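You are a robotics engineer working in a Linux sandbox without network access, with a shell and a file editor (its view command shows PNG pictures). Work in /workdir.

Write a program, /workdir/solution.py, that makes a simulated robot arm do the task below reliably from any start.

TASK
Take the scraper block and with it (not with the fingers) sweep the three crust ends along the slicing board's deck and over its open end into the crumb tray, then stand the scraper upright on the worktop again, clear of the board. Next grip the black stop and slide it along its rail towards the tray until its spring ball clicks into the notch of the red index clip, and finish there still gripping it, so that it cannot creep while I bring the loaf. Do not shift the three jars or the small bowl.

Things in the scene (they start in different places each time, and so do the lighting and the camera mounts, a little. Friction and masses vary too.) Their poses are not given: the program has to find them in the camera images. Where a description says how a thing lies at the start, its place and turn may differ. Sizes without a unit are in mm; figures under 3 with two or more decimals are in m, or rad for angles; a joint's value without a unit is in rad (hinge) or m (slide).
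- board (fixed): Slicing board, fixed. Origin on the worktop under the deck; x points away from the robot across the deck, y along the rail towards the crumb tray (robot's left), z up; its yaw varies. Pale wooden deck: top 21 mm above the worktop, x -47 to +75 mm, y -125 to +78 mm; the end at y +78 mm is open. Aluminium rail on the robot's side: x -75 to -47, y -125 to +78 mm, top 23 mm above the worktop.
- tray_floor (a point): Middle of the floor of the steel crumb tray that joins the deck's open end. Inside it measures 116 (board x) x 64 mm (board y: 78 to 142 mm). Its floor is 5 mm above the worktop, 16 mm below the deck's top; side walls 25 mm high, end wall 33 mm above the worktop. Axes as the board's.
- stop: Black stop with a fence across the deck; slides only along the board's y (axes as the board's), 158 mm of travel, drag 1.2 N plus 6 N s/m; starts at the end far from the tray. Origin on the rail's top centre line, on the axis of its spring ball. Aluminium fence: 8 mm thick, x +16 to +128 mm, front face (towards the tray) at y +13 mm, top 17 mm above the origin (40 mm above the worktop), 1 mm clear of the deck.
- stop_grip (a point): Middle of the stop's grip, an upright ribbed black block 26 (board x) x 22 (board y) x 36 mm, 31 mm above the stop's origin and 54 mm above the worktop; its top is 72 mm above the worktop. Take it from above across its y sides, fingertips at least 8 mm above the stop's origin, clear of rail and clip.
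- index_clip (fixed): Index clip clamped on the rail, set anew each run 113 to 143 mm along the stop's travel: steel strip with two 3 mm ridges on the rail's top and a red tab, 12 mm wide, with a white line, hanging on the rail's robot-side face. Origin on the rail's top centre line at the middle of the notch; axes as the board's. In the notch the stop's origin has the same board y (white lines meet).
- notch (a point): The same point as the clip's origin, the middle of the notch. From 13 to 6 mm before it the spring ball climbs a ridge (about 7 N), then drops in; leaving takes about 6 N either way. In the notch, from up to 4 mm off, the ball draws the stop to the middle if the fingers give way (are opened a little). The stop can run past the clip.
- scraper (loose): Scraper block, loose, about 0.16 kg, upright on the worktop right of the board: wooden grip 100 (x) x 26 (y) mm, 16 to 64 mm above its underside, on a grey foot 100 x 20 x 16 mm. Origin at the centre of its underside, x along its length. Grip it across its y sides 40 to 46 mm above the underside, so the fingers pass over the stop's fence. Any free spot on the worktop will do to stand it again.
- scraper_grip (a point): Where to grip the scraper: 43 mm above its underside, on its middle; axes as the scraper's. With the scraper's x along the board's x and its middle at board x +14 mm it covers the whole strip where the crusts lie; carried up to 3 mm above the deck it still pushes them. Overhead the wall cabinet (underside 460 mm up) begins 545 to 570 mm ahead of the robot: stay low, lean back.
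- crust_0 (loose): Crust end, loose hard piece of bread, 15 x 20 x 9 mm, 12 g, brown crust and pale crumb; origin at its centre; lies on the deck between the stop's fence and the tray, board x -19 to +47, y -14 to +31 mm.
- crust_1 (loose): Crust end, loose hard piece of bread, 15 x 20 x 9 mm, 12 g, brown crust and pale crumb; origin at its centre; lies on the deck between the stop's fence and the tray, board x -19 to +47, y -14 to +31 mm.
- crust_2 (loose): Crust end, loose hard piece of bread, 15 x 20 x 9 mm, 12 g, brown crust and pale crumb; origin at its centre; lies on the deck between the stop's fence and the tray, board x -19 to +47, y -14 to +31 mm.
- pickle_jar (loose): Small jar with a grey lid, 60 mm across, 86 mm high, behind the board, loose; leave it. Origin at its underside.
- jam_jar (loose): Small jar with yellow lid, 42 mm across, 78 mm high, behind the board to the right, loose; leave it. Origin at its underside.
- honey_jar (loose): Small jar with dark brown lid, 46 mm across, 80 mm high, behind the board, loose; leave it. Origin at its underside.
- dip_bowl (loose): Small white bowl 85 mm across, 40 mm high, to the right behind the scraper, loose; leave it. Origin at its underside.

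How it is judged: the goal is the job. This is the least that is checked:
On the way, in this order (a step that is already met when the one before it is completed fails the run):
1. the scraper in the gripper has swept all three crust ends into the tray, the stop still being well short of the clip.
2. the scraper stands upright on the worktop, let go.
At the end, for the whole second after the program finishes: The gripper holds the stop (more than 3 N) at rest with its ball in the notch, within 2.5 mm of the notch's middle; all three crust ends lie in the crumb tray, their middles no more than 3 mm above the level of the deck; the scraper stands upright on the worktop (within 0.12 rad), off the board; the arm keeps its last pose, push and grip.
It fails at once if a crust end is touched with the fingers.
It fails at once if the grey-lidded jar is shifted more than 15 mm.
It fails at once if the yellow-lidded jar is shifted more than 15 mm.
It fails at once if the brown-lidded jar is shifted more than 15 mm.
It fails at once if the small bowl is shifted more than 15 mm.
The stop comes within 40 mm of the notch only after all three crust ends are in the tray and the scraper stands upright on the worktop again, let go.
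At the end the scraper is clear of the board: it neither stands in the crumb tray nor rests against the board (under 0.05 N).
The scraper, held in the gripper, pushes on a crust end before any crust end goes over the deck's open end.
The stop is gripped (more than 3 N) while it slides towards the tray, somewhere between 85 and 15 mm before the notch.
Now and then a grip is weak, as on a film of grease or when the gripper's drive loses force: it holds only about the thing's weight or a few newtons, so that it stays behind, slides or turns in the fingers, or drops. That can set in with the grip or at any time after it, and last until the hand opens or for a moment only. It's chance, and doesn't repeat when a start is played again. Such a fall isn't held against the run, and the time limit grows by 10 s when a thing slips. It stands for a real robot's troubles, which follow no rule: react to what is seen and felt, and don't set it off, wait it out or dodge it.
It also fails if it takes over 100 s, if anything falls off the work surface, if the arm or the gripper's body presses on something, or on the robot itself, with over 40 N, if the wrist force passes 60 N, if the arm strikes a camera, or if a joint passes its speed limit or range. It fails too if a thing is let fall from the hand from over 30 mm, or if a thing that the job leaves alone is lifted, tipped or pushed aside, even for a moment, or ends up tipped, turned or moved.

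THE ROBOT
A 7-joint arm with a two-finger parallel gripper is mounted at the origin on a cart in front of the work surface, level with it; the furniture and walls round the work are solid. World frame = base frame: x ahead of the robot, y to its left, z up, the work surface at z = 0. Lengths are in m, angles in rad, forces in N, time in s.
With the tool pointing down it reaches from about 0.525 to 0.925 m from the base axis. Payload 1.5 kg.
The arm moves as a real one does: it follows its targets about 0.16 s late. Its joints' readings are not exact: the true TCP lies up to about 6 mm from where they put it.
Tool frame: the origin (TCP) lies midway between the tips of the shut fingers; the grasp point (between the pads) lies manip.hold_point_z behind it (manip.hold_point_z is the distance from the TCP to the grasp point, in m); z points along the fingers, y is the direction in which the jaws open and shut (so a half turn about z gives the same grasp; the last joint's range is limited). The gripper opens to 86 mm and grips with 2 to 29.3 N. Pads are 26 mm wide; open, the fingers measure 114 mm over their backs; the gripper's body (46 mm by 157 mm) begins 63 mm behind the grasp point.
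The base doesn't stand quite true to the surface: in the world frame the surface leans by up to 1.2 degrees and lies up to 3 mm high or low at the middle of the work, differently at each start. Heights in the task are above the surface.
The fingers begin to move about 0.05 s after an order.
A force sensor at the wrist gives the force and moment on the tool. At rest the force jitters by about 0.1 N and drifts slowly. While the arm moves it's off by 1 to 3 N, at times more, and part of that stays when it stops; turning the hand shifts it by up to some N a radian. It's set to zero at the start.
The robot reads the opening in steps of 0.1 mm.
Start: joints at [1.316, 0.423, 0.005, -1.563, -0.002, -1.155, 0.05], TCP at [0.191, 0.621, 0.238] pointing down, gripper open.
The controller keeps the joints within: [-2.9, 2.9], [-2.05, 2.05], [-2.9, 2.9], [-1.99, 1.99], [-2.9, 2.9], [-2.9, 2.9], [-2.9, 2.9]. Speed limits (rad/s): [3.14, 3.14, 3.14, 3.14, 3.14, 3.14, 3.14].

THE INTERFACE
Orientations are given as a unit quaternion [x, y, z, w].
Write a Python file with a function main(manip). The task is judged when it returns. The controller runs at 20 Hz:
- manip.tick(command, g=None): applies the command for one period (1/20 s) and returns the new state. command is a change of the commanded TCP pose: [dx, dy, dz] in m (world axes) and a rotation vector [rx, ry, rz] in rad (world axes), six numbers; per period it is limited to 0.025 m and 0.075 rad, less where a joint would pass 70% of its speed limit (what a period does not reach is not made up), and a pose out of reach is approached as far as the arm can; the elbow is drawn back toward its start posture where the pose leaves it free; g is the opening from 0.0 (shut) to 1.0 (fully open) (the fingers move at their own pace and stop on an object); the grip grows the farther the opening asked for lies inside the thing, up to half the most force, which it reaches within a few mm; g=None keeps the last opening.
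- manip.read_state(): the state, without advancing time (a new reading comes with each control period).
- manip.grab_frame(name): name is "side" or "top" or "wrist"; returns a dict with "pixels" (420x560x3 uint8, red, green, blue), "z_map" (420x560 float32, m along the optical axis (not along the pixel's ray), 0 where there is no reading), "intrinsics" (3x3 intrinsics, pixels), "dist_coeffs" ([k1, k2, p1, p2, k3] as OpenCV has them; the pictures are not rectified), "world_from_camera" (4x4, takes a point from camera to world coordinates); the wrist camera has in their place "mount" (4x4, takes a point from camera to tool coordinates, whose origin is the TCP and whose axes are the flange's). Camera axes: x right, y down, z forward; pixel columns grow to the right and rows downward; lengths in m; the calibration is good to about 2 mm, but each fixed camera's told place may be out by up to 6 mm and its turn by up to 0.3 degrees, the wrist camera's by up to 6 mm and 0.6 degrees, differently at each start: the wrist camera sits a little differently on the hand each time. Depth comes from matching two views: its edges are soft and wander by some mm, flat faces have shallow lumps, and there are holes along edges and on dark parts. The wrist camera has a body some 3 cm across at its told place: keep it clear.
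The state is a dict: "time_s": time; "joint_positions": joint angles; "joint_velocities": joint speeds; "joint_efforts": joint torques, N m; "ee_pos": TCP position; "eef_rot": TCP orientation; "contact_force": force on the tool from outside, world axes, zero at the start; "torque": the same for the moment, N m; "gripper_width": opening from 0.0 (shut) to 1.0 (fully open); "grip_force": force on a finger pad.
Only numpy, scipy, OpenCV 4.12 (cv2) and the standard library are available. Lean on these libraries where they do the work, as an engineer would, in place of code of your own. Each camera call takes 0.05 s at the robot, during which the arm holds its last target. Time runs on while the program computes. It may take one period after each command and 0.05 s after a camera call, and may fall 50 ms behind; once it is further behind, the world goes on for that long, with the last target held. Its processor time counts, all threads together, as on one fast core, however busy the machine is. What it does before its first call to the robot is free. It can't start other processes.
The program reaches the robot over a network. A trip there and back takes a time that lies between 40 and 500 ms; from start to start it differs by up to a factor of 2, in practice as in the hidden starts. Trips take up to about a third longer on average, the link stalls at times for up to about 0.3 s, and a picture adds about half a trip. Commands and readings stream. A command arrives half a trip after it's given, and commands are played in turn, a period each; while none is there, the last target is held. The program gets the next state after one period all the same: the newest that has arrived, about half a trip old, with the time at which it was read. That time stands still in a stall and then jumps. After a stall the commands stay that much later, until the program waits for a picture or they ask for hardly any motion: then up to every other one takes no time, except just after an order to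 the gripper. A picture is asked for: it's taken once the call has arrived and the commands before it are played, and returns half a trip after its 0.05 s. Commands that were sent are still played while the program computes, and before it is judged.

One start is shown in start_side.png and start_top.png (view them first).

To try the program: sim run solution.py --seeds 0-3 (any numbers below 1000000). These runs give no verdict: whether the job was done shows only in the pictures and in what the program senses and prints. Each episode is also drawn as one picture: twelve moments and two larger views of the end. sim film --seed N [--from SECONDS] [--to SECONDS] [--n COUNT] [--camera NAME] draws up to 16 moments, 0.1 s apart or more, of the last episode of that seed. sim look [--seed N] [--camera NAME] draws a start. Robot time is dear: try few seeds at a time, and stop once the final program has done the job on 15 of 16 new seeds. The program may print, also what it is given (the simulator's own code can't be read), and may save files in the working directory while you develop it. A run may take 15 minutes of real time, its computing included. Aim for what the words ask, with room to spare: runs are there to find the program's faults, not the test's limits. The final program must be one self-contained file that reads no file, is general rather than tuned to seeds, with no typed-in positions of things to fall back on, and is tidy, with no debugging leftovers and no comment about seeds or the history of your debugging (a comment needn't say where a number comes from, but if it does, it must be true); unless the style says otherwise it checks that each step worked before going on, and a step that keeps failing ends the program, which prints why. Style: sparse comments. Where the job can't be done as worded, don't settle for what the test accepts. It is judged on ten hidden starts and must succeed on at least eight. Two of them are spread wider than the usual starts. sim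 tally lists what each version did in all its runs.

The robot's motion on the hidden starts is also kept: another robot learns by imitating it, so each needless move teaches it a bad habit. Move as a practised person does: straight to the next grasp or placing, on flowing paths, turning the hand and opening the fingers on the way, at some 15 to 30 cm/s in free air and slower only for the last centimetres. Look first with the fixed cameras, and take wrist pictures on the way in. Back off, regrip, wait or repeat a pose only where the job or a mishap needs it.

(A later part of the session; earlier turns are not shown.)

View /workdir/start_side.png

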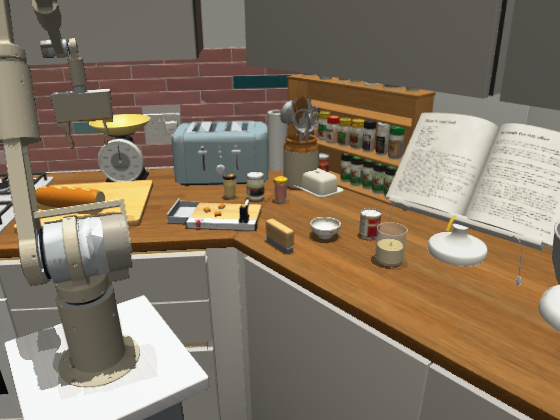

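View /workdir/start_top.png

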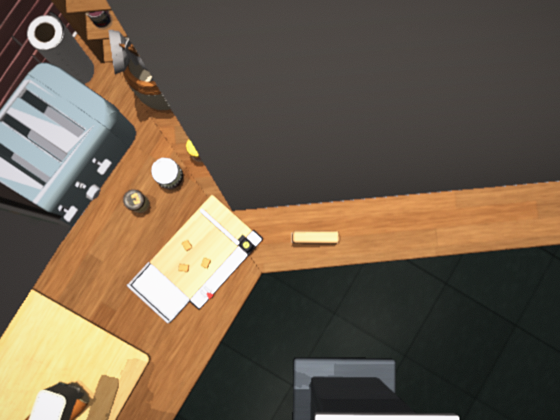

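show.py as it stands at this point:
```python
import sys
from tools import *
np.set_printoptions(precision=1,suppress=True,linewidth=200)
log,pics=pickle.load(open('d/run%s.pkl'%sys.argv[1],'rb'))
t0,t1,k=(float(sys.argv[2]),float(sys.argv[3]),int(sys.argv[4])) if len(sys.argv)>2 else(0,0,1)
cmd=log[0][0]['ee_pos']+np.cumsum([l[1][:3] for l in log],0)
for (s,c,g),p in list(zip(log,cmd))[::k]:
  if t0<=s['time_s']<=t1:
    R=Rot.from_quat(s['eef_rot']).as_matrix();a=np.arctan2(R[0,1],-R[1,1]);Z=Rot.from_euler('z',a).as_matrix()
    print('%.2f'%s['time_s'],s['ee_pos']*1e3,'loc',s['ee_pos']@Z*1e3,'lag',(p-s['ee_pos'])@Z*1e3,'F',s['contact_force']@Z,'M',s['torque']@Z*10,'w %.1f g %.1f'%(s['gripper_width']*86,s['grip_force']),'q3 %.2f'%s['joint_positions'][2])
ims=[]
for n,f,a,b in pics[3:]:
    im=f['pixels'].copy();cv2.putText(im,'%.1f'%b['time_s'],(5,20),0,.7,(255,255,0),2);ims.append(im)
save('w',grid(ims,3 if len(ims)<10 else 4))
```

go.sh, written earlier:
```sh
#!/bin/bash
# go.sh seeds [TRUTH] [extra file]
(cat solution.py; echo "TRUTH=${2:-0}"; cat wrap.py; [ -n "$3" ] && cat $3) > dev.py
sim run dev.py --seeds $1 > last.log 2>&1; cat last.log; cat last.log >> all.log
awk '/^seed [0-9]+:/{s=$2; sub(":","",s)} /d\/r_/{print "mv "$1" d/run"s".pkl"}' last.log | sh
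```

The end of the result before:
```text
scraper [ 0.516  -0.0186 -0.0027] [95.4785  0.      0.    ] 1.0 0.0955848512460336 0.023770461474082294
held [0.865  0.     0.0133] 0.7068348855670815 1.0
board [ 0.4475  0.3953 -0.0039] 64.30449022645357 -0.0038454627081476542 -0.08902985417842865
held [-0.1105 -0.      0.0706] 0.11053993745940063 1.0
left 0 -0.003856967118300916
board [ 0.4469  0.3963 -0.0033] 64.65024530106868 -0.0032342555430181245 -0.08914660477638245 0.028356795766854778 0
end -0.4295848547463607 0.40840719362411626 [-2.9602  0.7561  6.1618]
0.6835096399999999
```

```bash
cd /workdir; ./go.sh 2-9 1 | grep -v -e drawn -e d/r_
```

```text
seed 2: ran (22.07 s, 0.77 s of it while the program computed)
  peaks (forces smoothed over 0.04 s; joint_speed as a share of its limit): {'wrist_N': 24.56, 'joint_speed': 0.49}
  printed:
    scraper [ 0.5377  0.0507 -0.0074] [115.2813   0.       0.    ] 0.9924953095684803 0.09649122619709571 0.02445612481153303
    held [0.5603 0.     1.072 ] 1.250163391009207 1.0
    board [ 0.4944  0.4074 -0.0099] 49.43993571310857 -0.009996624303410433 -0.09525679686665536
    held [ 0.128  -0.      0.0226] 0.11242930630207092 1.0
    left 0 -0.009276820960973098
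    board [ 0.4925  0.4093 -0.0089] 50.08142589391648 -0.008894643655422496 -0.09619651401042939 0.03734325260111232 0
    end 0.08192716351609203 0.07919996384227884 [ 0.5072 -1.7851 -0.469 ]
    done at 19.8333 grip 14.636108726263046
    TRUTH: released stop moved -0.22 mm
seed 3: ran (9.13 s, 0.49 s of it while the program computed)
  peaks (forces smoothed over 0.04 s; joint_speed as a share of its limit): {'wrist_N': 1.36, 'joint_speed': 0.44}
  printed:
    scraper [ 0.5455  0.0962 -0.0032] [94.2635  0.      0.    ] 1.0 0.0952875293920621 0.02421969118419154
    Stopped: the grip was lost
    done at 7.7833 grip 0.0
seed 4: ran (22.03 s, 0.6 s of it while the program computed)
  peaks (forces smoothed over 0.04 s; joint_speed as a share of its limit): {'wrist_N': 31.08, 'joint_speed': 0.53}
  printed:
    scraper [ 0.5155  0.0958 -0.0025] [89.7734  0.      0.    ] 1.0 0.09540656983111287 0.024060825938261865
    held [ 1.1829  0.     -0.2666] 0.5871148385860041 1.0
    board [ 0.4809  0.4193 -0.0054] 49.41856426203191 -0.005437106995788002 -0.09372798839211466
    held [0.0884 0.     0.0652] 0.05229905122240314 1.0
    left 0 -0.004478251276308752
    board [ 0.4805  0.418  -0.0038] 49.7987699799988 -0.0038311642326901586 -0.09391077050566674 0.02687952608373673 0
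    Stopped: the hand ran into something
    done at 20.675 grip 14.652425944805145
seed 5: ran (21.93 s, 0.63 s of it while the program computed)
  peaks (forces smoothed over 0.04 s; joint_speed as a share of its limit): {'wrist_N': 31.22, 'joint_speed': 0.48}
  printed:
    scraper [ 0.489   0.1861 -0.0024] [100.4845   0.       0.    ] 1.0 0.0946552558900219 0.02409832980098625
    held [0.5324 0.     0.1231] 0.6887971043557474 1.0
    board [ 0.4923  0.4341 -0.0035] 52.63016495065472 -0.003436023345502146 -0.09511871972680092
    held [-0.1068  0.     -0.0197] 0.05946555466254886 1.0
    left 0 -0.003396375112869666
    board [ 0.4926  0.434  -0.003 ] 53.39974124538856 -0.002913000111380718 -0.09571054765582085 0.02702864681275728 0
    Stopped: the hand ran into something
    done at 20.5917 grip 14.65297982096672
seed 6: ran (23.56 s, 0.61 s of it while the program computed)
  peaks (forces smoothed over 0.04 s; joint_speed as a share of its limit): {'wrist_N': 30.6, 'joint_speed': 0.34}
  printed:
    scraper [ 0.528  -0.0311 -0.0071] [88.6385  0.      0.    ] 1.0 0.09489790531759401 0.024138864847573993
    held [ 1.552   0.     -0.4025] 0.9767689991855019 1.0
    board [ 0.4762  0.4053 -0.0085] 53.861493022108654 -0.008493719742027405 -0.09046146684885026
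    held [ 0.1732 -0.      0.0532] 0.12405157422512991 1.0
    left 0 -0.007231218891110353
    board [ 0.4773  0.4032 -0.0075] 54.39780704112899 -0.0074510311836651156 -0.0906260501742363 0.034440401611166065 0
    Stopped: the hand ran into something
    done at 22.1917 grip 14.636667966842651
seed 7: ran (11.46 s, 0.57 s of it while the program computed)
  peaks (forces smoothed over 0.04 s; joint_speed as a share of its limit): {'wrist_N': 2.06, 'joint_speed': 0.48}
  printed:
    scraper [ 0.5173  0.1475 -0.0046] [100.3148   0.       0.    ] 1.0 0.09723760080358644 0.024748576430612568
    held [ 0.9034 -0.     -0.3451] 0.8298362900629203 1.0
    Stopped: the stop's fence is not in view
    done at 10.1 grip 14.56546738743782
seed 8: ran (13.08 s, 0.57 s of it while the program computed)
  peaks (forces smoothed over 0.04 s; joint_speed as a share of its limit): {'wrist_N': 3.23, 'joint_speed': 0.46}
  printed:
    scraper [ 0.5177  0.1846 -0.0048] [112.4996   0.       0.    ] 0.9980582524271845 0.09627977499533356 0.024191926848134204
    held [-0.1105 -0.     -0.5788] 0.7044100893682805 1.0
    board [ 0.4889  0.4662 -0.0066] 61.689122089549734 -0.006705605619482198 -0.09126599916815759
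    held [-0.0786 -0.      0.0811] 0.10677619694013059 1.0
    left 0 -0.005591931986187306
    Traceback (most recent call last):
      File "/workdir/dev.py", line 674, in main
        job = _main(r)
      File "/workdir/dev.py", line 643, in main
        job.stand_scraper()
        ~~~~~~~~~~~~~~~~~^^
      File "/workdir/dev.py", line 609, in stand_scraper
        spot = self.board @ self.spot
               ~~~~~~~~~~~^~~~~~~~~~~
    ValueError: matmul: Input operand 1 does not have enough dimensions (has 0, gufunc core with signature (n?,k),(k,m?)->(n?,m?) requires 1)
    
seed 9: ran (11.02 s, 0.56 s of it while the program computed)
  peaks (forces smoothed over 0.04 s; joint_speed as a share of its limit): {'wrist_N': 2.2, 'joint_speed': 0.42}
  printed:
    scraper [ 0.5179  0.1512 -0.0002] [114.0086   0.       0.    ] 0.996268656716418 0.09553720329947217 0.024093887278340054
    held [-1.7902  0.      0.4519] 0.6041087096713631 1.0
    Stopped: the stop's fence is not in view
    done at 9.6667 grip 14.59072932600975
8 run
```

```bash
cd /workdir; python3 show.py 4 16.8 30 1 | cut -c1-220; echo; python3 show.py 2 16.8 19.8 2; echo;  python3 show.py 3 5.5 30 1; cp pics/w.png pics/w3.png; python3 show.py 7; cp pics/w.png pics/w7.png;  python3 show.py 9; python3 -c "
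import cv2,numpy as np
cv2.imwrite('pics/w.png',np.vstack([cv2.imread('pics/'+n)[:420] for n in ['w3.png','w7.png','w.png']]))"
```

View /workdir/pics/w.png

```text
16.80 [514.1 315.5  95.7] loc [ 573.6 -186.5   95.7] lag [-1.  -1.  -1.7] F [ 0.2  1.  -0.2] M [0.4 0.9 0.1] w 44.0 g 0.0 q3 -0.06
16.85 [514.1 315.4  95.7] loc [ 573.6 -186.5   95.7] lag [-1.1 -1.1 -3.3] F [ 0.2  1.  -0.3] M [0.3 0.9 0. ] w 44.0 g 0.0 q3 -0.06
16.90 [514.2 315.3  95.7] loc [ 573.6 -186.5   95.7] lag [-1.3 -1.5 -6.2] F [ 0.2  0.9 -0.2] M [0.3 0.9 0.1] w 44.0 g 0.0 q3 -0.06
16.95 [514.2 315.2  95.7] loc [ 573.6 -186.5   95.7] lag [ -1.6  -1.9 -10.2] F [ 0.2  1.1 -0.2] M [0.4 1.  0. ] w 44.0 g 0.0 q3 -0.06
17.00 [514.4 315.2  95.7] loc [ 573.6 -186.7   95.7] lag [ -2.   -2.3 -15. ] F [ 0.2  1.  -0.3] M [0.3 1.  0.1] w 44.0 g 0.0 q3 -0.06
17.04 [514.5 315.1  95.6] loc [ 573.7 -186.9   95.6] lag [ -2.4  -2.5 -19.9] F [0.6 1.  0. ] M [0.4 0.8 0. ] w 44.0 g 0.0 q3 -0.06
17.11 [515.1 314.8  95.1] loc [ 573.9 -187.6   95.1] lag [ -2.7  -2.1 -24.2] F [ 0.1  1.  -0.2] M [ 0.4  0.8 -0. ] w 44.0 g 0.0 q3 -0.06
17.15 [515.6 314.4  93.7] loc [ 573.8 -188.2   93.7] lag [ -2.8  -1.6 -27.5] F [0.4 1.2 0.3] M [ 0.3  0.8 -0.1] w 44.0 g 0.0 q3 -0.06
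17.20 [516.  313.6  90.6] loc [ 573.5 -189.1   90.6] lag [ -2.5  -0.7 -28.9] F [0.8 0.5 1.4] M [ 0.1  0.9 -0. ] w 44.0 g 0.0 q3 -0.06
17.26 [516.1 312.8  85.5] loc [ 572.8 -189.9   85.5] lag [ -1.9  -0.1 -28.3] F [0.  0.1 0.2] M [0.3 0.9 0. ] w 44.0 g 0.0 q3 -0.06
17.31 [515.9 312.2  80.4] loc [ 572.1 -190.5   80.4] lag [ -1.4   0.2 -27.6] F [0.4 1.5 0.7] M [0.3 1.  0. ] w 44.0 g 0.0 q3 -0.06
17.35 [515.7 311.9  76. ] loc [ 571.6 -190.8   76. ] lag [ -1.    0.3 -27.2] F [0.8 0.4 0.6] M [ 0.3  0.8 -0. ] w 44.0 g 0.0 q3 -0.06
17.40 [515.3 311.6  71.1] loc [ 571.1 -191.    71.1] lag [ -0.6   0.2 -25.6] F [-0.3  0.2 -0.4] M [0.2 0.9 0. ] w 44.0 g 0.0 q3 -0.06
17.46 [515.2 311.5  66. ] loc [ 570.9 -191.2   66. ] lag [ -0.5   0.2 -22.7] F [-0.6 -0.7 -1.1] M [0.2 0.9 0. ] w 44.0 g 0.0 q3 -0.06
17.51 [515.2 311.6  61.6] loc [ 570.9 -191.3   61.6] lag [ -0.6   0.2 -19.7] F [0.9 1.2 0.2] M [ 0.2  0.9 -0. ] w 44.0 g 0.0 q3 -0.06
17.56 [515.2 311.6  57.2] loc [ 570.9 -191.4   57.2] lag [ -0.6   0.1 -15.9] F [1.1 1.7 0.3] M [0.2 0.9 0.1] w 44.0 g 0.0 q3 -0.05
17.61 [515.  311.7  53.1] loc [ 570.8 -191.4   53.1] lag [ -0.5  -0.  -11.9] F [ 0.3  0.2 -0.1] M [ 0.2  0.8 -0. ] w 44.0 g 0.0 q3 -0.05
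17.66 [514.9 311.6  49.4] loc [ 570.6 -191.3   49.4] lag [-0.4 -0.1 -8.2] F [ 0.4 -0.4 -0.5] M [0.3 0.9 0. ] w 44.0 g 0.0 q3 -0.05
17.68 [514.8 311.6  47.7] loc [ 570.6 -191.3   47.7] lag [-0.3 -0.2 -6.6] F [ 0.7  0.4 -0.4] M [ 0.3  0.9 -0.1] w 44.0 g 0.0 q3 -0.05
17.76 [514.6 311.6  44.1] loc [ 570.4 -191.2   44.1] lag [-0.2 -0.3 -3. ] F [ 0.8  0.  -0.2] M [0.3 0.9 0. ] w 44.0 g 0.0 q3 -0.05
17.81 [514.7 311.6  42.8] loc [ 570.4 -191.2   42.8] lag [-0.2 -0.3 -1.6] F [0.1 0.7 0.3] M [0.3 0.9 0.1] w 44.0 g 0.0 q3 -0.05
17.86 [514.7 311.6  42.2] loc [ 570.5 -191.2   42.2] lag [-0.3 -0.2 -1. ] F [ 0.2  0.8 -0.3] M [ 0.3  0.9 -0. ] w 44.0 g 0.0 q3 -0.05
17.91 [514.9 311.7  41.9] loc [ 570.7 -191.3   41.9] lag [-0.5 -0.2 -0.8] F [ 0.5  1.1 -0.3] M [ 0.3  0.9 -0. ] w 40.4 g 0.0 q3 -0.05
17.94 [515.  311.8  41.9] loc [ 570.8 -191.3   41.9] lag [-0.6 -0.1 -0.7] F [ 0.4  0.9 -0.3] M [0.2 0.9 0. ] w 36.1 g 0.0 q3 -0.05
18.01 [515.  311.8  41.9] loc [ 570.9 -191.4   41.9] lag [-0.7 -0.1 -0.7] F [ 0.3  0.7 -0.2] M [ 0.3  0.9 -0. ] w 26.0 g 0.0 q3 -0.05
18.06 [514.9 311.9  41.9] loc [ 570.8 -191.5   41.9] lag [-0.7 -0.3 -0.7] F [-0.5  0.6  1.5] M [1.6 1.7 0.9] w 21.9 g 14.7 q3 -0.05
18.10 [514.9 311.9  41.9] loc [ 570.8 -191.5   41.9] lag [-0.7 -0.3 -0.7] F [-0.4  0.8  0.8] M [1.9 1.5 0.9] w 21.9 g 14.7 q3 -0.05
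18.16 [514.9 311.9  41.9] loc [ 570.8 -191.5   41.9] lag [-0.7 -0.1 -0.7] F [-0.4  0.8  0.8] M [1.9 1.6 0.9] w 21.9 g 14.7 q3 -0.05
18.20 [514.9 311.9  41.9] loc [ 570.8 -191.5   41.9] lag [-0.7  0.7 -0.7] F [-0.4  0.7  0.9] M [1.9 1.6 0.9] w 21.9 g 14.7 q3 -0.05
18.26 [514.9 311.9  41.9] loc [ 570.8 -191.5   41.9] lag [-0.7  2.5 -0.7] F [-0.4  0.7  1. ] M [1.9 1.6 0.8] w 21.9 g 14.7 q3 -0.05
18.30 [514.9 311.9  41.9] loc [ 570.8 -191.5   41.9] lag [-0.7  5.8 -0.7] F [-0.5  0.7  0.9] M [1.9 1.5 0.9] w 21.9 g 14.7 q3 -0.05
18.36 [514.9 311.9  41.9] loc [ 570.8 -191.5   41.9] lag [-0.7 10.4 -0.6] F [-0.4  0.7  0.8] M [2.  1.6 0.9] w 21.9 g 14.7 q3 -0.05
18.39 [514.9 311.9  41.9] loc [ 570.8 -191.5   41.9] lag [-0.7 16.1 -0.6] F [-0.5  0.7  1. ] M [1.9 1.6 0.9] w 21.9 g 14.7 q3 -0.05
18.46 [514.9 311.9  41.9] loc [ 570.8 -191.4   41.9] lag [-0.7 22.5 -0.5] F [-0.8  1.3  3.7] M [2.7 1.5 1.2] w 21.9 g 14.7 q3 -0.05
18.48 [514.9 312.   41.9] loc [ 570.9 -191.1   41.9] lag [-0.7 28.9 -0.4] F [-1.6 -1.1  4.7] M [-0.4  2.8  1.2] w 21.9 g 14.7 q3 -0.05
18.55 [513.4 313.2  41.8] loc [ 571.  -188.8   41.8] lag [-0.8 33.5 -0.2] F [-8.5 -0.8 17.9] M [-1.1  8.4  2. ] w 21.9 g 14.7 q3 -0.05
18.60 [511.5 314.8  41.8] loc [ 571.1 -186.    41.8] lag [-0.9 37.5  0.2] F [-7.6 -0.9 16.5] M [-1.7  7.9  2.6] w 21.9 g 14.7 q3 -0.05
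18.66 [508.  317.7  41.9] loc [ 571.2 -181.2   41.9] lag [-1.1 39.5  0.6] F [-7.3 -0.7 16.5] M [-1.6  7.8  2.8] w 21.9 g 14.7 q3 -0.06
18.68 [506.2 319.3  41.9] loc [ 571.1 -178.8   41.9] lag [-1.2 43.5  1. ] F [-7.4 -0.1 16.5] M [-1.6  7.9  2.8] w 21.9 g 14.7 q3 -0.06
18.76 [499.6 324.8  42. ] loc [ 571.  -170.4   42. ] lag [-1.3 41.4  1.4] F [-7.5 -1.4 16.7] M [-1.2  7.7  2.3] w 21.9 g 14.7 q3 -0.06
18.81 [494.8 328.8  42. ] loc [ 570.9 -164.3   42. ] lag [-1.4 41.7  1.7] F [-8.  -1.8 14.1] M [-1.1  7.3  1.9] w 21.9 g 14.7 q3 -0.07
18.84 [491.4 331.6  42.1] loc [ 570.9 -160.    42.1] lag [-1.5 43.8  2.1] F [-6.1 -1.6 13.2] M [-1.3  6.7  1.7] w 21.9 g 14.7 q3 -0.07
18.91 [484.5 337.4  42.1] loc [ 570.7 -151.2   42.1] lag [-1.6 41.2  2.3] F [-5.7 -1.5 12.6] M [-1.7  5.6  1.4] w 21.9 g 14.7 q3 -0.08
18.95 [480.1 341.1  42.2] loc [ 570.7 -145.6   42.2] lag [-1.6 41.6  2.6] F [-5.3 -2.1 11.2] M [-2.1  4.7  1.2] w 21.9 g 14.6 q3 -0.08
19.01 [474.  346.3  42.3] loc [ 570.6 -137.8   42.3] lag [-1.7 39.2  2.8] F [-3.2 -1.8  9.2] M [-2.6  3.4  0.8] w 21.9 g 14.6 q3 -0.09
19.05 [469.6 349.9  42.3] loc [ 570.5 -132.2   42.3] lag [-1.7 38.1  3. ] F [-3.  -1.2  7.2] M [-2.9  2.6  0.5] w 21.9 g 14.6 q3 -0.09
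19.11 [463.5 355.   42.4] loc [ 570.4 -124.4   42.4] lag [-1.6 33.7  3.1] F [-2.1 -1.6  4.4] M [-3.5  1.3  0.1] w 21.9 g 14.6 q3 -0.10
19.15 [459.2 358.7  42.5] loc [ 570.4 -118.9   42.5] lag [-1.6 30.8  3.1] F [-1.  -2.1  4.5] M [-3.9  0.5 -0.1] w 21.9 g 14.6 q3 -0.11
19.20 [454.1 362.9  42.5] loc [ 570.3 -112.4   42.5] lag [-1.6 26.3  3.1] F [-1.3 -1.7  3.3] M [-4.3 -0.4 -0.5] w 21.9 g 14.6 q3 -0.11
19.25 [449.3 366.9  42.6] loc [ 570.3 -106.3   42.6] lag [-1.5 21.9  3.1] F [-0.5 -0.6  1.9] M [-4.5 -1.1 -0.9] w 21.9 g 14.6 q3 -0.12
19.30 [445.  370.5  42.6] loc [ 570.2 -100.8   42.6] lag [-1.5 17.9  3.1] F [ 0.4 -2.6  1.6] M [-4.7 -1.7 -1.3] w 21.9 g 14.6 q3 -0.13
19.35 [441.2 373.7  42.7] loc [570.2 -96.   42.7] lag [-1.5 14.8  3. ] F [ 2.9 -0.3 -1.1] M [-4.8 -3.4 -1.5] w 21.9 g 14.6 q3 -0.13
19.40 [437.9 376.4  42.8] loc [570.1 -91.9  42.8] lag [-1.4 12.3  3. ] F [ 3.9 -0.3 -5.8] M [-4.5 -5.2 -1.7] w 21.9 g 14.6 q3 -0.14
19.46 [434.8 379.   42.8] loc [570.1 -88.1  42.8] lag [-1.4 10.   2.9] F [  6.7   0.5 -10.3] M [-3.9 -7.4 -1.7] w 21.9 g 14.7 q3 -0.14
19.50 [433.  380.5  42.8] loc [570.  -85.9  42.8] lag [-1.2  9.3  2.7] F [  6.4  -0.7 -10.3] M [-4.  -7.7 -2.1] w 21.9 g 14.7 q3 -0.15
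19.56 [431.6 381.7  42.9] loc [570.  -84.   42.9] lag [-1.1  9.   2.4] F [  8.7  -6.2 -15.1] M [-10.2  -8.3  -3.1] w 21.9 g 14.7 q3 -0.15
19.61 [431.5 381.8  43. ] loc [570.1 -83.2  43. ] lag [-0.9 10.1  2. ] F [ 13.8  -8.6 -25.2] M [-12.4 -12.5  -2.4] w 21.9 g 14.7 q3 -0.15
19.65 [431.3 381.9  43.1] loc [570.1 -82.3  43.1] lag [-0.9  9.9  1.9] F [ 15.   -8.9 -27.1] M [-12.5 -14.   -1.8] w 21.9 g 14.7 q3 -0.16
19.94 [422.1 389.6  43.1] loc [569.9 -71.8  43.1] lag [-0.8 -2.1  1.9] F [ 2.4  0.3 -3.3] M [-4.6 -2.3 -2.3] w 21.9 g 14.7 q3 -0.16
20.01 [422.1 389.5  43.2] loc [569.9 -71.6  43.2] lag [-0.8 -2.1  1.8] F [ 6.1  0.7 -9.9] M [-1.9 -6.3 -1.8] w 21.9 g 14.7 q3 -0.16
20.06 [422.1 389.5  43.2] loc [569.9 -71.6  43.2] lag [-0.8 -2.1  1.8] F [  7.1   0.6 -12. ] M [-1.8 -7.4 -1.7] w 21.9 g 14.7 q3 -0.16
20.12 [422.1 389.5  43.2] loc [569.9 -71.6  43.2] lag [-0.8 -2.1  1.8] F [  7.6   0.5 -12.9] M [-2.  -7.9 -1.7] w 21.9 g 14.7 q3 -0.16
20.15 [422.1 389.5  43.2] loc [569.9 -71.6  43.2] lag [-0.8 -2.1  1.8] F [  7.6   0.4 -13.1] M [-2.1 -8.  -1.7] w 21.9 g 14.7 q3 -0.16
20.22 [422.1 389.5  43.2] loc [569.9 -71.6  43.2] lag [-0.8 -2.1  1.8] F [  7.8   0.4 -13.2] M [-2.2 -8.  -1.7] w 21.9 g 14.7 q3 -0.16
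20.26 [422.1 389.5  43.2] loc [569.9 -71.5  43.2] lag [-0.8 -2.1  1.8] F [  7.8   0.4 -13.2] M [-2.1 -8.1 -1.7] w 21.9 g 14.7 q3 -0.16
20.30 [422.1 389.5  43.2] loc [569.9 -71.5  43.2] lag [-0.8 -2.1  1.8] F [  7.7   0.4 -13.3] M [-2.2 -8.  -1.6] w 21.9 g 14.7 q3 -0.16
20.36 [422.1 389.5  43.2] loc [569.9 -71.5  43.2] lag [-0.8 -2.1  1.8] F [  7.7   0.4 -13.2] M [-2.1 -8.  -1.7] w 21.9 g 14.7 q3 -0.16
20.42 [422.1 389.5  43.2] loc [569.9 -71.5  43.2] lag [-0.8 -2.1  1.8] F [  7.7   0.5 -13.3] M [-2.1 -7.9 -1.6] w 21.9 g 14.7 q3 -0.16

17.02 [528.2 301.   47.7] loc [ 570.  -211.4   47.7] lag [ -0.2  -0.2 -10.6] F [-0.1 -0.6 -0.3] M [ 0.   1.3 -0.1] w 44.0 g 0.0 q3 -0.09
17.13 [528.7 301.3  44.4] loc [ 570.6 -211.6   44.4] lag [-0.7  0.  -7.4] F [-0.7  0.4 -0.2] M [ 0.   1.  -0.1] w 44.0 g 0.0 q3 -0.09
17.19 [528.8 301.4  42.2] loc [ 570.7 -211.6   42.2] lag [-0.8  0.  -5.2] F [-1.3  0.1  0.1] M [-0.1  1.1 -0.1] w 44.0 g 0.0 q3 -0.08
17.32 [528.4 301.3  38.5] loc [ 570.4 -211.4   38.5] lag [-0.5 -0.2 -1.4] F [-0.2  0.2  0. ] M [ 0.   1.2 -0.1] w 41.3 g 0.0 q3 -0.08
17.43 [528.5 301.3  37.8] loc [ 570.4 -211.4   37.8] lag [-0.5 -0.2 -0.7] F [-0.6  0.1 -0.1] M [-0.1  1.1 -0.1] w 27.3 g 0.0 q3 -0.08
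17.52 [528.4 301.4  37.7] loc [ 570.5 -211.2   37.7] lag [-0.6 -0.3 -0.7] F [-1.   0.1  0.8] M [ 2.2  1.4 -0. ] w 21.9 g 14.6 q3 -0.08
17.63 [528.4 301.4  37.7] loc [ 570.5 -211.2   37.7] lag [-0.6  0.7 -0.7] F [-1.1  0.1  1. ] M [ 2.2  1.6 -0. ] w 21.9 g 14.6 q3 -0.08
17.73 [528.4 301.4  37.7] loc [ 570.5 -211.2   37.7] lag [-0.6  5.8 -0.7] F [-1.3  0.3  1.3] M [2.5 1.9 0.1] w 21.9 g 14.6 q3 -0.08
17.82 [528.4 301.4  37.7] loc [ 570.5 -211.2   37.7] lag [-0.6 16.2 -0.6] F [-1.4  0.3  2. ] M [2.9 1.8 0.2] w 21.9 g 14.6 q3 -0.08
17.93 [528.3 301.5  37.7] loc [ 570.6 -210.8   37.7] lag [-0.6 28.8 -0.4] F [-4.7 -2.3  8.3] M [-0.7  4.7 -0.1] w 22.0 g 14.7 q3 -0.08
18.02 [525.4 304.   37.7] loc [ 570.9 -206.2   37.7] lag [-0.9 38.   0.2] F [-9.2 -2.7 17.2] M [-1.1  7.8  1. ] w 22.0 g 14.7 q3 -0.09
18.13 [518.  310.1  37.7] loc [ 570.8 -196.5   37.7] lag [-1.2 41.4  0.9] F [-7.6 -2.2 17. ] M [-0.7  7.8  1.1] w 22.0 g 14.7 q3 -0.09
18.23 [508.6 317.9  37.8] loc [ 570.7 -184.5   37.8] lag [-1.4 42.1  1.7] F [-7.3 -3.7 15.5] M [-0.9  7.3  0.7] w 22.0 g 14.7 q3 -0.10
18.33 [498.2 326.5  38. ] loc [ 570.5 -171.3   38. ] lag [-1.6 41.6  2.2] F [-6.  -3.2 12.6] M [-1.4  5.7  0.1] w 21.9 g 14.7 q3 -0.11
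18.43 [488.5 334.6  38.1] loc [ 570.4 -159.    38.1] lag [-1.7 41.9  2.7] F [-4.1 -2.2 11.1] M [-2.   4.1 -0.4] w 21.9 g 14.6 q3 -0.12
18.52 [477.9 343.4  38.2] loc [ 570.2 -145.5   38.2] lag [-1.7 39.8  3. ] F [-1.1 -1.7  4.4] M [-2.5  2.1 -1. ] w 21.9 g 14.6 q3 -0.14
18.62 [467.4 352.1  38.3] loc [ 570.1 -132.1   38.3] lag [-1.6 34.4  3. ] F [-1.7 -2.2  4.3] M [-3.2  0.5 -1.6] w 21.9 g 14.6 q3 -0.16
18.72 [458.  359.9  38.4] loc [ 570.  -120.1   38.4] lag [-1.6 26.9  3. ] F [ 1.2 -2.4  0.3] M [-3.5 -1.  -2.2] w 21.9 g 14.6 q3 -0.17
18.82 [447.5 368.7  38.6] loc [ 569.8 -107.1   38.6] lag [-1.4 16.8  2.8] F [ 5.1 -1.7 -8.2] M [-2.9 -3.3 -2.8] w 21.9 g 14.6 q3 -0.19
18.93 [439.9 375.   38.8] loc [569.6 -98.1  38.8] lag [-1.2 10.4  2.3] F [  7.3  -1.3 -16.5] M [-2.4 -5.9 -3.3] w 21.9 g 14.7 q3 -0.21
18.97 [437.5 377.   38.8] loc [569.6 -95.3  38.8] lag [-0.9 10.8  1.5] F [  7.8  -1.1 -16. ] M [-2.4 -6.3 -3.5] w 21.9 g 14.7 q3 -0.21
18.97 [437.5 377.   38.8] loc [569.6 -95.3  38.8] lag [-0.6 13.5  0.9] F [  7.8  -1.1 -16. ] M [-2.4 -6.3 -3.5] w 21.9 g 14.7 q3 -0.21
19.23 [434.  379.8  38.9] loc [569.9 -88.5  38.9] lag [-0.2 10.3 -0. ] F [  8.8  -8.4 -15.8] M [-8.7 -7.1 -1.6] w 22.0 g 14.7 q3 -0.23
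19.32 [431.4 382.   38.9] loc [569.9 -85.3  38.9] lag [ 0.   7.1 -0.6] F [ 3.8 -4.6 -8.9] M [-4.5 -1.7 -0.9] w 21.9 g 14.7 q3 -0.24
19.43 [428.1 384.8  38.9] loc [569.8 -81.5  38.9] lag [ 0.   2.7 -0.6] F [-0.5 -0.5 -2. ] M [-0.9  1.5 -1. ] w 21.9 g 14.6 q3 -0.24
19.52 [425.8 386.8  38.9] loc [569.8 -78.9  38.9] lag [ 0.  -0.2 -0.6] F [-1.7 -1.9  0. ] M [-3.5  1.9 -2.5] w 21.9 g 14.6 q3 -0.24

5.51 [545.1  98.8  25.2] loc [  57.1 -551.    25.2] lag [-0.5  0.1 -1.8] F [-0.   0.4 -0.4] M [0.2 1.  0. ] w 56.0 g 0.0 q3 0.00
5.57 [545.2  98.8  24.8] loc [  57.1 -551.2   24.8] lag [-0.5  0.2 -1.5] F [0.1 0.1 0.1] M [ 0.1  1.  -0.1] w 51.5 g 0.0 q3 0.00
5.62 [545.4  98.9  24.8] loc [  57.2 -551.3   24.8] lag [-0.5  0.4 -1.4] F [0.1 0.2 0.1] M [0.2 1.1 0. ] w 43.2 g 0.0 q3 0.00
5.67 [545.4  98.9  24.8] loc [  57.2 -551.3   24.8] lag [-0.5  0.4 -1.4] F [0.1 0.3 0.3] M [ 0.1  1.  -0.1] w 36.7 g 0.0 q3 0.00
5.72 [545.3  98.9  24.7] loc [  57.2 -551.2   24.7] lag [-0.5  0.3 -1.4] F [1.  2.5 1.9] M [2.9 0.2 0.2] w 28.5 g 0.5 q3 0.00
5.76 [545.4  98.9  24.7] loc [  57.2 -551.3   24.7] lag [-0.5  0.4 -1.3] F [ 0.4 -0.3  0.2] M [-0.5  0.6 -0.1] w 25.9 g 14.6 q3 0.00
5.82 [545.4  98.9  24.7] loc [  57.2 -551.3   24.7] lag [-0.5  0.4 -1.3] F [ 0.3 -0.2  0.4] M [-0.4  0.7 -0.2] w 25.9 g 14.6 q3 0.00
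5.87 [545.4  98.9  24.7] loc [  57.2 -551.3   24.7] lag [-0.5  0.4 -1.1] F [ 0.3 -0.2  0.3] M [-0.4  0.7 -0.2] w 25.9 g 14.6 q3 0.00
5.92 [545.4  98.9  24.7] loc [  57.2 -551.3   24.7] lag [-0.5  0.4 -0.3] F [ 0.3 -0.1  0.3] M [-0.4  0.7 -0.1] w 25.9 g 14.6 q3 0.00
5.97 [545.3  98.9  24.7] loc [  57.2 -551.3   24.7] lag [-0.5  0.4  1.9] F [0.4 0.1 0.3] M [ 0.2  0.8 -0.2] w 25.9 g 8.9 q3 0.00
6.02 [545.3  98.9  24.7] loc [  57.2 -551.3   24.7] lag [-0.5  0.5  5.7] F [0.2 0.2 0.5] M [ 0.5  0.9 -0.1] w 25.9 g 7.8 q3 0.00
6.06 [545.3  98.9  24.7] loc [  57.2 -551.3   24.7] lag [-0.5  0.6 11. ] F [0.1 0.3 0.7] M [ 0.3  0.7 -0.1] w 25.9 g 7.7 q3 0.00
6.12 [545.3  98.9  24.7] loc [  57.2 -551.2   24.7] lag [-0.3  0.7 17.6] F [-0.2 -0.6 -0. ] M [-1.   1.2 -0.2] w 25.9 g 7.6 q3 0.00
6.17 [544.1  99.1  25. ] loc [  57.4 -550.1   25. ] lag [ 0.5 -0.3 24.5] F [-0.7  0.5 -1.1] M [-0.3  1.4 -0.1] w 25.9 g 7.6 q3 0.00
6.22 [543.2  99.2  27. ] loc [  57.8 -549.1   27. ] lag [ 3.1 -1.1 29.5] F [ 0.2  0.7 -1.7] M [-0.6  1.5 -0.2] w 25.9 g 7.6 q3 0.00
6.27 [542.5  99.6  30.2] loc [  58.  -548.5   30.2] lag [ 7.9 -1.8 33. ] F [ 1.1  0.4 -1.4] M [-0.6  1.5 -0.1] w 25.9 g 7.6 q3 0.00
6.33 [541.5 100.6  36.5] loc [  59.2 -547.5   36.5] lag [14.7 -2.8 33.1] F [ 0.3  0.9 -1.3] M [-0.5  1.4 -0.1] w 25.9 g 7.6 q3 0.00
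6.37 [541.1 101.3  42. ] loc [  61.3 -547.1   42. ] lag [24.  -3.1 33.5] F [ 1.3  0.4 -1.5] M [0.  1.4 0.2] w 25.9 g 7.6 q3 -0.00
6.42 [541.2 103.   49.3] loc [  66.4 -546.9   49.3] lag [33.9 -2.8 32. ] F [ 0.3 -0.1 -1.6] M [0.9 1.7 0.2] w 25.9 g 7.6 q3 -0.00
6.46 [541.4 105.7  55.4] loc [  73.7 -546.7   55.4] lag [43.4 -2.1 31.6] F [-1.8  0.  -0.7] M [0.5 2.  0.1] w 25.7 g 7.6 q3 -0.01
6.51 [541.7 111.1  62.5] loc [  86.7 -546.1   62.5] lag [50.3 -0.8 30.2] F [-1.5  1.   0.1] M [ 0.1  1.5 -0. ] w 20.6 g 0.0 q3 -0.01
6.57 [541.6 120.3  70.2] loc [ 107.2 -544.3   70.2] lag [41.1  0.3 22.5] F [0.1 0.3 0.4] M [0.1 1.5 0. ] w 17.3 g 0.0 q3 -0.02
6.62 [541.1 130.2  76.3] loc [ 128.3 -541.5   76.3] lag [31.2  0.7 16.4] F [ 0.7 -0.2  0.8] M [0.1 1.4 0. ] w 16.5 g 0.0 q3 -0.02
6.67 [540.4 141.3  82.2] loc [ 151.  -537.8   82.2] lag [20.1  0.5 10.5] F [ 2.5 -0.3 -0.7] M [ 0.2  0.9 -0. ] w 16.2 g 0.0 q3 -0.03
6.72 [539.7 151.5  87.1] loc [ 169.  -534.5   87.1] lag [ 9.9 -0.2  5.6] F [1.7 0.5 0.3] M [0.3 0.2 0. ] w 16.1 g 0.0 q3 -0.03
6.77 [539.3 158.3  90.3] loc [ 180.4 -532.3   90.3] lag [ 3.1 -0.9  2.4] F [ 2.7 -0.5  0.9] M [ 0.2  0.3 -0. ] w 16.1 g 0.0 q3 -0.03
6.83 [538.8 161.9  92. ] loc [ 187.7 -530.4   92. ] lag [-0.5 -1.4  0.7] F [ 0.6  0.5 -0.2] M [0.3 0.7 0.1] w 16.0 g 0.0 q3 -0.04
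6.87 [538.8 162.6  92.5] loc [ 190.5 -529.6   92.5] lag [-1.2 -1.5  0.3] F [ 0.3  0.2 -0.4] M [0.2 0.8 0. ] w 16.0 g 0.0 q3 -0.04
6.92 [538.9 162.4  92.7] loc [ 192.3 -529.    92.7] lag [-1.  -1.4  0. ] F [-0.  -0.3 -0. ] M [ 0.1  1.1 -0. ] w 16.0 g 0.0 q3 -0.04
7.15 [540.1 161.2  93.3] loc [ 194.5 -529.    93.3] lag [ 0.2 -0.1 -0.6] F [-0.  -0.  -0.4] M [0.1 1.1 0. ] w 16.0 g 0.0 q3 -0.04
7.20 [540.2 161.3  93.4] loc [ 194.6 -529.1   93.4] lag [ 0.1 -0.  -0.7] F [-0.1  0.3 -0.1] M [ 0.1  1.1 -0.1] w 16.0 g 0.0 q3 -0.04
7.25 [540.3 161.4  93.5] loc [ 194.6 -529.2   93.5] lag [ 0.   0.  -0.8] F [-0.   0.1 -0.1] M [0.2 1.1 0. ] w 16.0 g 0.0 q3 -0.04
7.30 [540.3 161.5  93.5] loc [ 194.7 -529.3   93.5] lag [-0.1  0.1 -0.8] F [-0.1  0.2 -0.2] M [0.1 1.  0. ] w 16.0 g 0.0 q3 -0.04
7.32 [540.3 161.5  93.5] loc [ 194.7 -529.3   93.5] lag [-0.1  0.1 -0.8] F [-0.1  0.4 -0.1] M [0.3 1.1 0. ] w 16.0 g 0.0 q3 -0.04
7.32 [540.3 161.5  93.5] loc [ 194.7 -529.3   93.5] lag [-0.1  0.1 -0.8] F [-0.1  0.4 -0.1] M [0.3 1.1 0. ] w 16.0 g 0.0 q3 -0.04
7.46 [540.4 161.8  93.6] loc [ 194.7 -529.4   93.6] lag [-0.4  0.1 -0.9] F [-0.1  0.4 -0.1] M [ 0.2  1.1 -0. ] w 16.0 g 0.0 q3 -0.04
7.50 [540.4 161.8  93.6] loc [ 194.7 -529.4   93.6] lag [-0.4  0.1 -0.9] F [-0.1  0.1 -0.1] M [ 0.3  1.1 -0. ] w 16.0 g 0.0 q3 -0.04
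7.55 [540.4 161.9  93.6] loc [ 194.7 -529.4   93.6] lag [-0.5  0.1 -0.9] F [-0.1  0.2 -0.2] M [ 0.1  1.1 -0. ] w 16.0 g 0.0 q3 -0.04
7.59 [540.4 161.9  93.6] loc [ 194.7 -529.4   93.6] lag [-0.5  0.1 -0.9] F [-0.2  0.3 -0.2] M [ 0.1  1.1 -0. ] w 16.0 g 0.0 q3 -0.04
```

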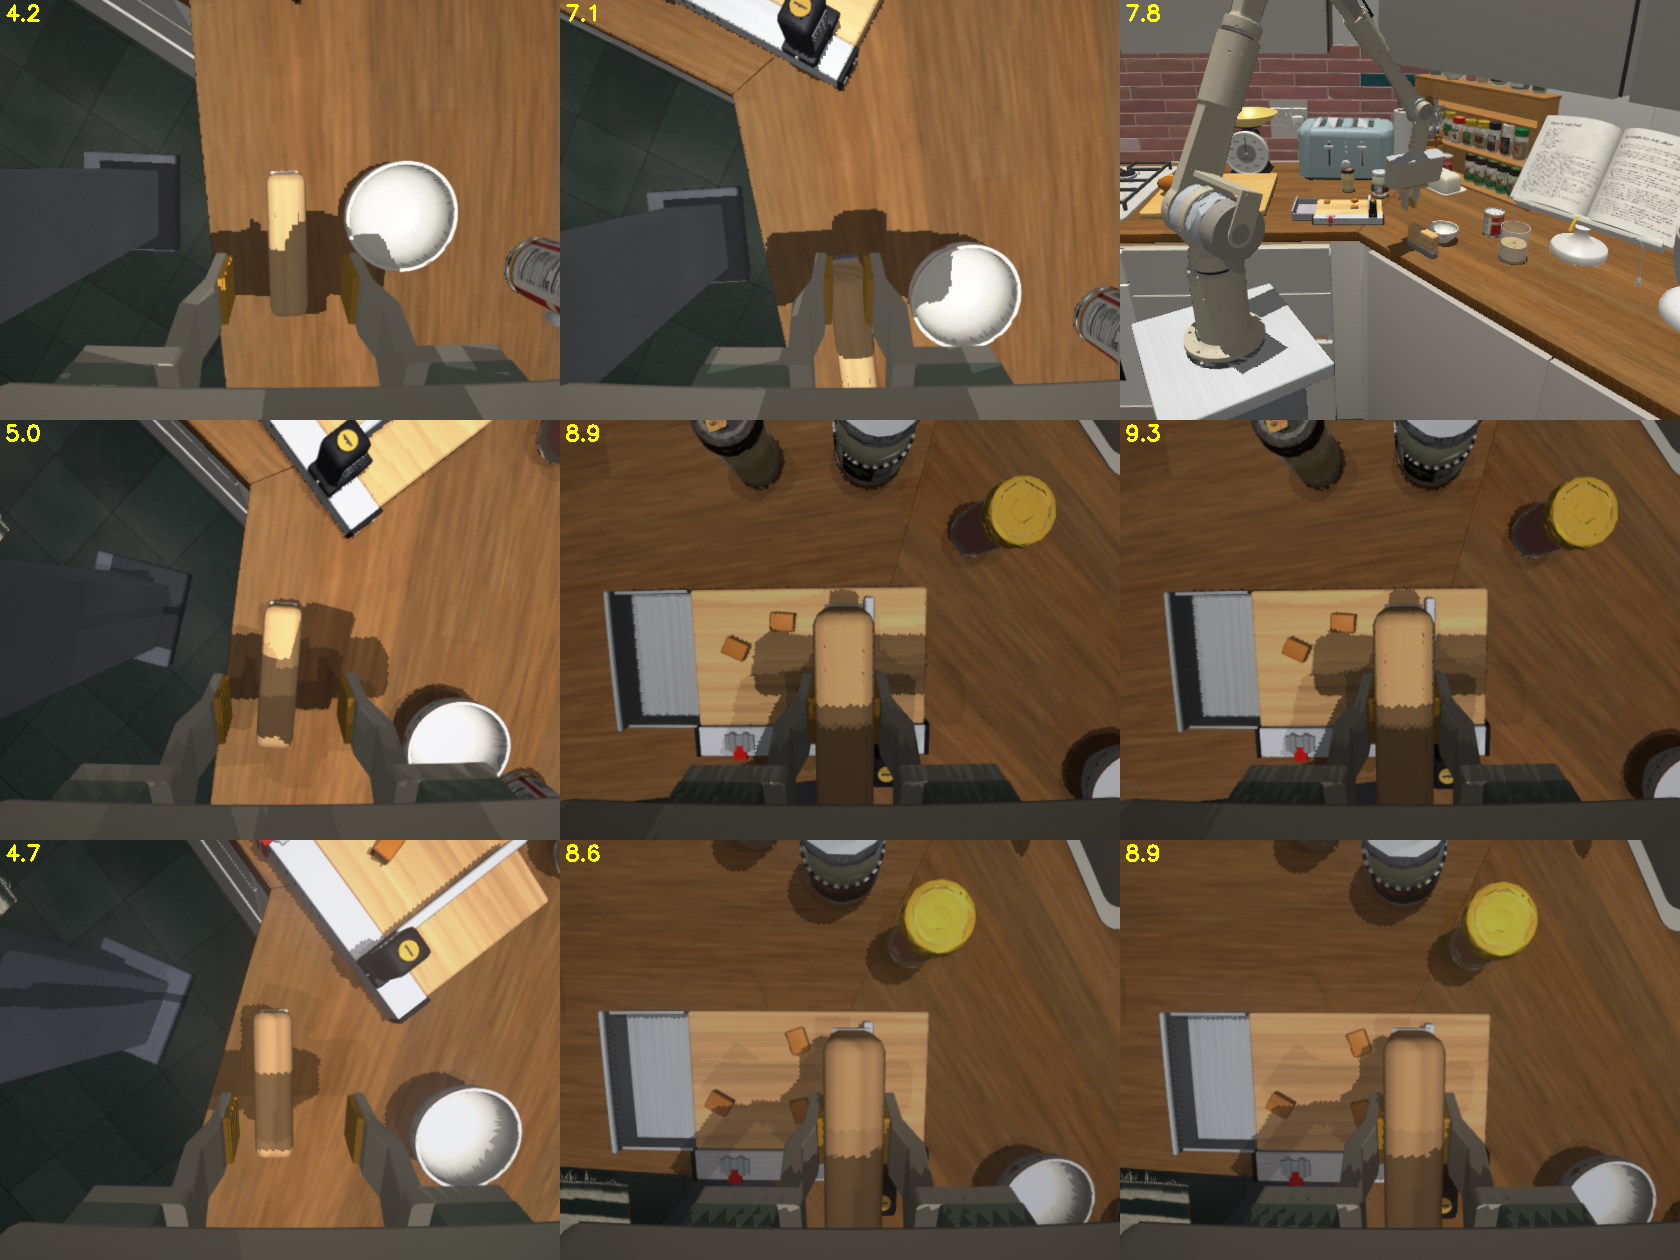

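```bash
cd /workdir; cat > x1.py <<'E'
def _main(manip):
    j = Job(manip); arm = j.arm
    reach = np.linalg.norm(apply(j.board, (RAIL_X, 0.04, 0))[:2])
    lean = np.clip((reach - 0.52) / 0.27, 0, np.radians(15))
    on_rail = lambda y, z=55 * MM: j.board @ arm.grasp((RAIL_X, y, z), lean)
    arm.move((on_rail(j.stop, .11), FAST), width=.044)
    v = j.look(); j.see_board(v); notch = find_notch(v, j.board)
    arm.move((on_rail(j.stop, 92 * MM), 0.12), (on_rail(j.stop), SLOW))
    for d in (0, .3, .6, 1, 1.5, 2, 3):
        for _ in range(9): arm.step(arm.target, STOP_WIDTH - d * MM)
        print(d, arm.width, arm.state['grip_force'])
    for _ in range(6): arm.step(arm.target, STOP_WIDTH - 1 * MM)
    arm.holding = STOP_WIDTH; arm.watch = lambda: None
    arm.move((on_rail(notch - 20 * MM), 0.13), (on_rail(notch), 0.035))
    for _ in range(6): arm.step(arm.target)
    for _ in range(6): arm.step(arm.target, .012)
    j.see_board(j.look())
    print("end", (j.stop - notch) / MM, (local(j.board, arm.measured()[:3, 3])[1] - j.stop) / MM, arm.force @ j.board[:3, :3])
    return j
E
./go.sh 4-4 1 x1.py;  python3 show.py 4 7.6 12 2
```

```text
seed 4: ran (13.41 s, 0.62 s of it while the program computed)
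  peaks (forces smoothed over 0.04 s; joint_speed as a share of its limit): {'wrist_N': 27.8, 'joint_speed': 0.15}
  printed:
    0 0.02757621696801113 0.0
    0.3 0.021870792767732964 9.366956949234009
    0.6 0.021870792767732964 14.646415114402771
    1 0.021870792767732964 14.646349400281906
    1.5 0.021870792767732964 14.646437466144562
    2 0.021870792767732964 14.64639812707901
    3 0.021870792767732964 14.64648261666298
    end -4.396216805139376 0.1215851994165705 [-11.3333  -0.0087  25.6796]
    done at 10.9833 grip 14.637456089258194
    TRUTH: released stop moved 4.02 mm
    d/r_152774_2355.pkl
seed 4 drawn, picture: /workdir/pics/film_27_4.png
1 run
7.64 [515.3 313.3  42.2] loc [ 571.8 -191.8   42.2] lag [-0.8 -0.2 -0.8] F [-0.6  2.   4.2] M [3.6 1.  0.1] w 21.9 g 14.6 q3 -0.13
7.74 [515.3 313.3  42.2] loc [ 571.8 -191.8   42.2] lag [-0.8 -0.2 -0.8] F [-0.6  1.8  4.1] M [3.6 1.  0.2] w 21.9 g 14.6 q3 -0.13
7.83 [515.3 313.3  42.2] loc [ 571.8 -191.8   42.2] lag [-0.8 -0.2 -0.8] F [-0.6  1.8  4.2] M [3.6 1.1 0.1] w 21.9 g 14.6 q3 -0.13
7.94 [515.3 313.3  42.2] loc [ 571.8 -191.8   42.2] lag [-0.8 -0.2 -0.8] F [-0.6  1.9  4.2] M [3.6 1.1 0.2] w 21.9 g 14.6 q3 -0.13
8.04 [515.3 313.3  42.2] loc [ 571.8 -191.8   42.2] lag [-0.8 -0.2 -0.8] F [-0.6  1.9  4.1] M [3.6 0.9 0.2] w 21.9 g 14.6 q3 -0.13
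8.13 [515.3 313.3  42.2] loc [ 571.8 -191.8   42.2] lag [-0.8 -0.2 -0.8] F [-0.5  1.8  4.1] M [3.6 1.  0.2] w 21.9 g 14.6 q3 -0.13
8.24 [515.3 313.3  42.2] loc [ 571.8 -191.8   42.2] lag [-0.8 -0.2 -0.8] F [-0.6  1.9  4.1] M [3.6 1.1 0.2] w 21.9 g 14.6 q3 -0.13
8.34 [515.3 313.3  42.2] loc [ 571.8 -191.8   42.2] lag [-0.8 -0.2 -0.8] F [-0.7  1.9  4. ] M [3.6 1.  0.1] w 21.9 g 14.6 q3 -0.13
8.43 [515.3 313.3  42.2] loc [ 571.8 -191.8   42.2] lag [-0.8  0.7 -0.8] F [-0.6  2.   4.2] M [3.6 1.  0.2] w 21.9 g 14.6 q3 -0.13
8.52 [515.3 313.3  42.2] loc [ 571.8 -191.8   42.2] lag [-0.8  5.8 -0.7] F [-0.6  2.   4.2] M [3.6 1.1 0.1] w 21.9 g 14.6 q3 -0.13
8.62 [515.3 313.3  42.2] loc [ 571.8 -191.8   42.2] lag [-0.8 16.2 -0.7] F [-0.5  1.8  4.2] M [3.6 1.  0.2] w 21.9 g 14.6 q3 -0.13
8.74 [515.3 313.3  42.2] loc [ 571.8 -191.8   42.2] lag [-0.8 29.  -0.6] F [-0.   1.7  4.5] M [ 3.3 -0.   0.1] w 21.9 g 14.6 q3 -0.13
8.84 [515.2 313.4  42.1] loc [ 571.9 -191.2   42.1] lag [-0.8 41.9 -0.4] F [-2.3 -1.3 10. ] M [-0.8  3.   0.4] w 21.9 g 14.7 q3 -0.13
8.92 [513.2 315.1  42.1] loc [ 572.1 -188.    42.1] lag [-0.9 52.2 -0.3] F [-6.5 -1.3 19.6] M [-1.3  7.1  1.4] w 21.9 g 14.7 q3 -0.14
9.03 [506.  321.2  42.2] loc [ 572.3 -178.    42.2] lag [-0.9 55.9 -0.3] F [-7.  -1.7 20.2] M [-1.7  7.2  2. ] w 21.9 g 14.7 q3 -0.14
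9.14 [496.  329.5  42.3] loc [ 572.2 -165.    42.3] lag [-0.9 55.7 -0.3] F [-8.2 -2.8 22.5] M [-2.   7.6  2. ] w 21.9 g 14.7 q3 -0.15
9.24 [486.1 337.8  42.4] loc [ 572.1 -152.2   42.4] lag [-0.8 54.5 -0.3] F [-8.3 -3.2 21.2] M [-2.3  8.   1.8] w 21.9 g 14.6 q3 -0.15
9.33 [477.  345.5  42.5] loc [ 572.  -140.3   42.5] lag [-0.7 50.9 -0.3] F [-7.8 -1.8 22.6] M [-2.7  8.1  1.7] w 21.9 g 14.6 q3 -0.16
9.44 [466.2 354.5  42.6] loc [ 571.9 -126.4   42.6] lag [-0.7 41.6 -0.4] F [-7.6 -1.5 22.6] M [-2.7  8.3  1.3] w 21.9 g 14.6 q3 -0.17
9.53 [457.3 362.   42.7] loc [ 571.8 -114.9   42.7] lag [-0.6 33.5 -0.4] F [-9.2 -1.8 23.6] M [-2.3  8.3  0.8] w 21.9 g 14.6 q3 -0.17
9.62 [449.2 368.8  42.8] loc [ 571.7 -104.7   42.8] lag [-0.5 26.5 -0.5] F [-8.9 -1.7 23.7] M [-2.1  8.3  0.1] w 21.9 g 14.6 q3 -0.18
9.73 [441.9 374.9  42.8] loc [571.6 -95.4  42.8] lag [-0.5 20.4 -0.5] F [-9.7 -1.2 24.1] M [-1.6  8.5 -0.1] w 21.9 g 14.6 q3 -0.19
9.82 [437.9 378.2  42.9] loc [571.6 -90.2  42.9] lag [-0.5 18.  -0.6] F [-10.2  -1.3  23.7] M [-1.8  8.6 -0.2] w 21.9 g 14.6 q3 -0.19
9.94 [434.3 381.2  42.9] loc [571.6 -85.5  42.9] lag [-0.4 14.7 -0.6] F [-9.7 -1.5 24.1] M [-1.7  8.7  0.1] w 21.9 g 14.6 q3 -0.19
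10.04 [432.6 382.7  43. ] loc [571.6 -82.6  43. ] lag [-0.5 12.6 -0.6] F [-7.7 -5.3 18.2] M [-7.9  7.3 -0.2] w 21.9 g 14.7 q3 -0.20
10.12 [432.5 382.8  43. ] loc [571.9 -81.1  43. ] lag [-0.5 12.4 -0.7] F [-2.3 -8.9  9.4] M [-13.    3.3  -0.1] w 22.0 g 14.7 q3 -0.20
10.24 [430.4 384.6  43. ] loc [571.9 -78.3  43. ] lag [-0.5  9.7 -0.7] F [-3.7 -5.8 13. ] M [-8.9  5.3  0.7] w 22.0 g 14.7 q3 -0.20
10.32 [428.7 386.1  43. ] loc [571.8 -76.5  43. ] lag [-0.5  7.4 -0.7] F [-8.4 -3.4 20.6] M [-4.5  8.7  0.7] w 21.9 g 14.6 q3 -0.20
10.44 [427.4 387.1  43. ] loc [571.7 -75.2  43. ] lag [-0.5  5.8 -0.7] F [-9.9 -1.6 24.5] M [-2.7 10.   0.5] w 21.9 g 14.6 q3 -0.20
10.53 [426.9 387.6  43. ] loc [571.7 -74.6  43. ] lag [-0.5  5.1 -0.7] F [-10.   -0.3  23.1] M [-0.6 10.2  0.9] w 21.9 g 14.6 q3 -0.20
10.64 [426.5 387.9  43. ] loc [571.7 -74.3  43. ] lag [-0.5  4.6 -0.7] F [-10.6   0.3  24.8] M [ 1.1 10.4  0.8] w 21.9 g 14.6 q3 -0.20
11.05 [426.2 388.2  43. ] loc [571.7 -74.1  43. ] lag [-0.5  4.2 -0.7] F [-10.5   0.9  25.2] M [ 1.4 10.4  0.7] w 21.9 g 14.6 q3 -0.20
11.13 [426.2 388.2  43. ] loc [571.7 -74.1  43. ] lag [-0.5  4.2 -0.6] F [-10.7   0.9  25.8] M [ 1.7 10.5  0.8] w 21.9 g 14.6 q3 -0.20
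11.24 [425.4 388.3  42. ] loc [571.3 -72.8  42. ] lag [-0.1  3.5  0.3] F [-0.2  0.8  0.4] M [ 0.1  0.8 -0.1] w 25.5 g 0.0 q3 -0.20
11.34 [424.1 387.9  41.3] loc [570.2 -72.3  41.3] lag [1.1 2.8 1. ] F [ 0.   1.  -0.5] M [ 0.2  0.9 -0. ] w 31.2 g 0.0 q3 -0.20
11.43 [423.6 388.5  41.3] loc [570.3 -71.8  41.3] lag [1. 2. 1.] F [ 0.3  0.9 -0.5] M [0.3 0.8 0. ] w 31.9 g 0.0 q3 -0.20
11.54 [422.9 389.2  41.3] loc [570.3 -71.5  41.3] lag [0.8 1.  1. ] F [ 0.4  1.1 -0.6] M [ 0.3  0.8 -0. ] w 32.0 g 0.0 q3 -0.20
11.64 [422.5 389.6  41.3] loc [570.3 -71.3  41.3] lag [0.8 0.4 1. ] F [ 0.4  0.5 -0.6] M [ 0.2  0.8 -0.1] w 32.0 g 0.0 q3 -0.20
```

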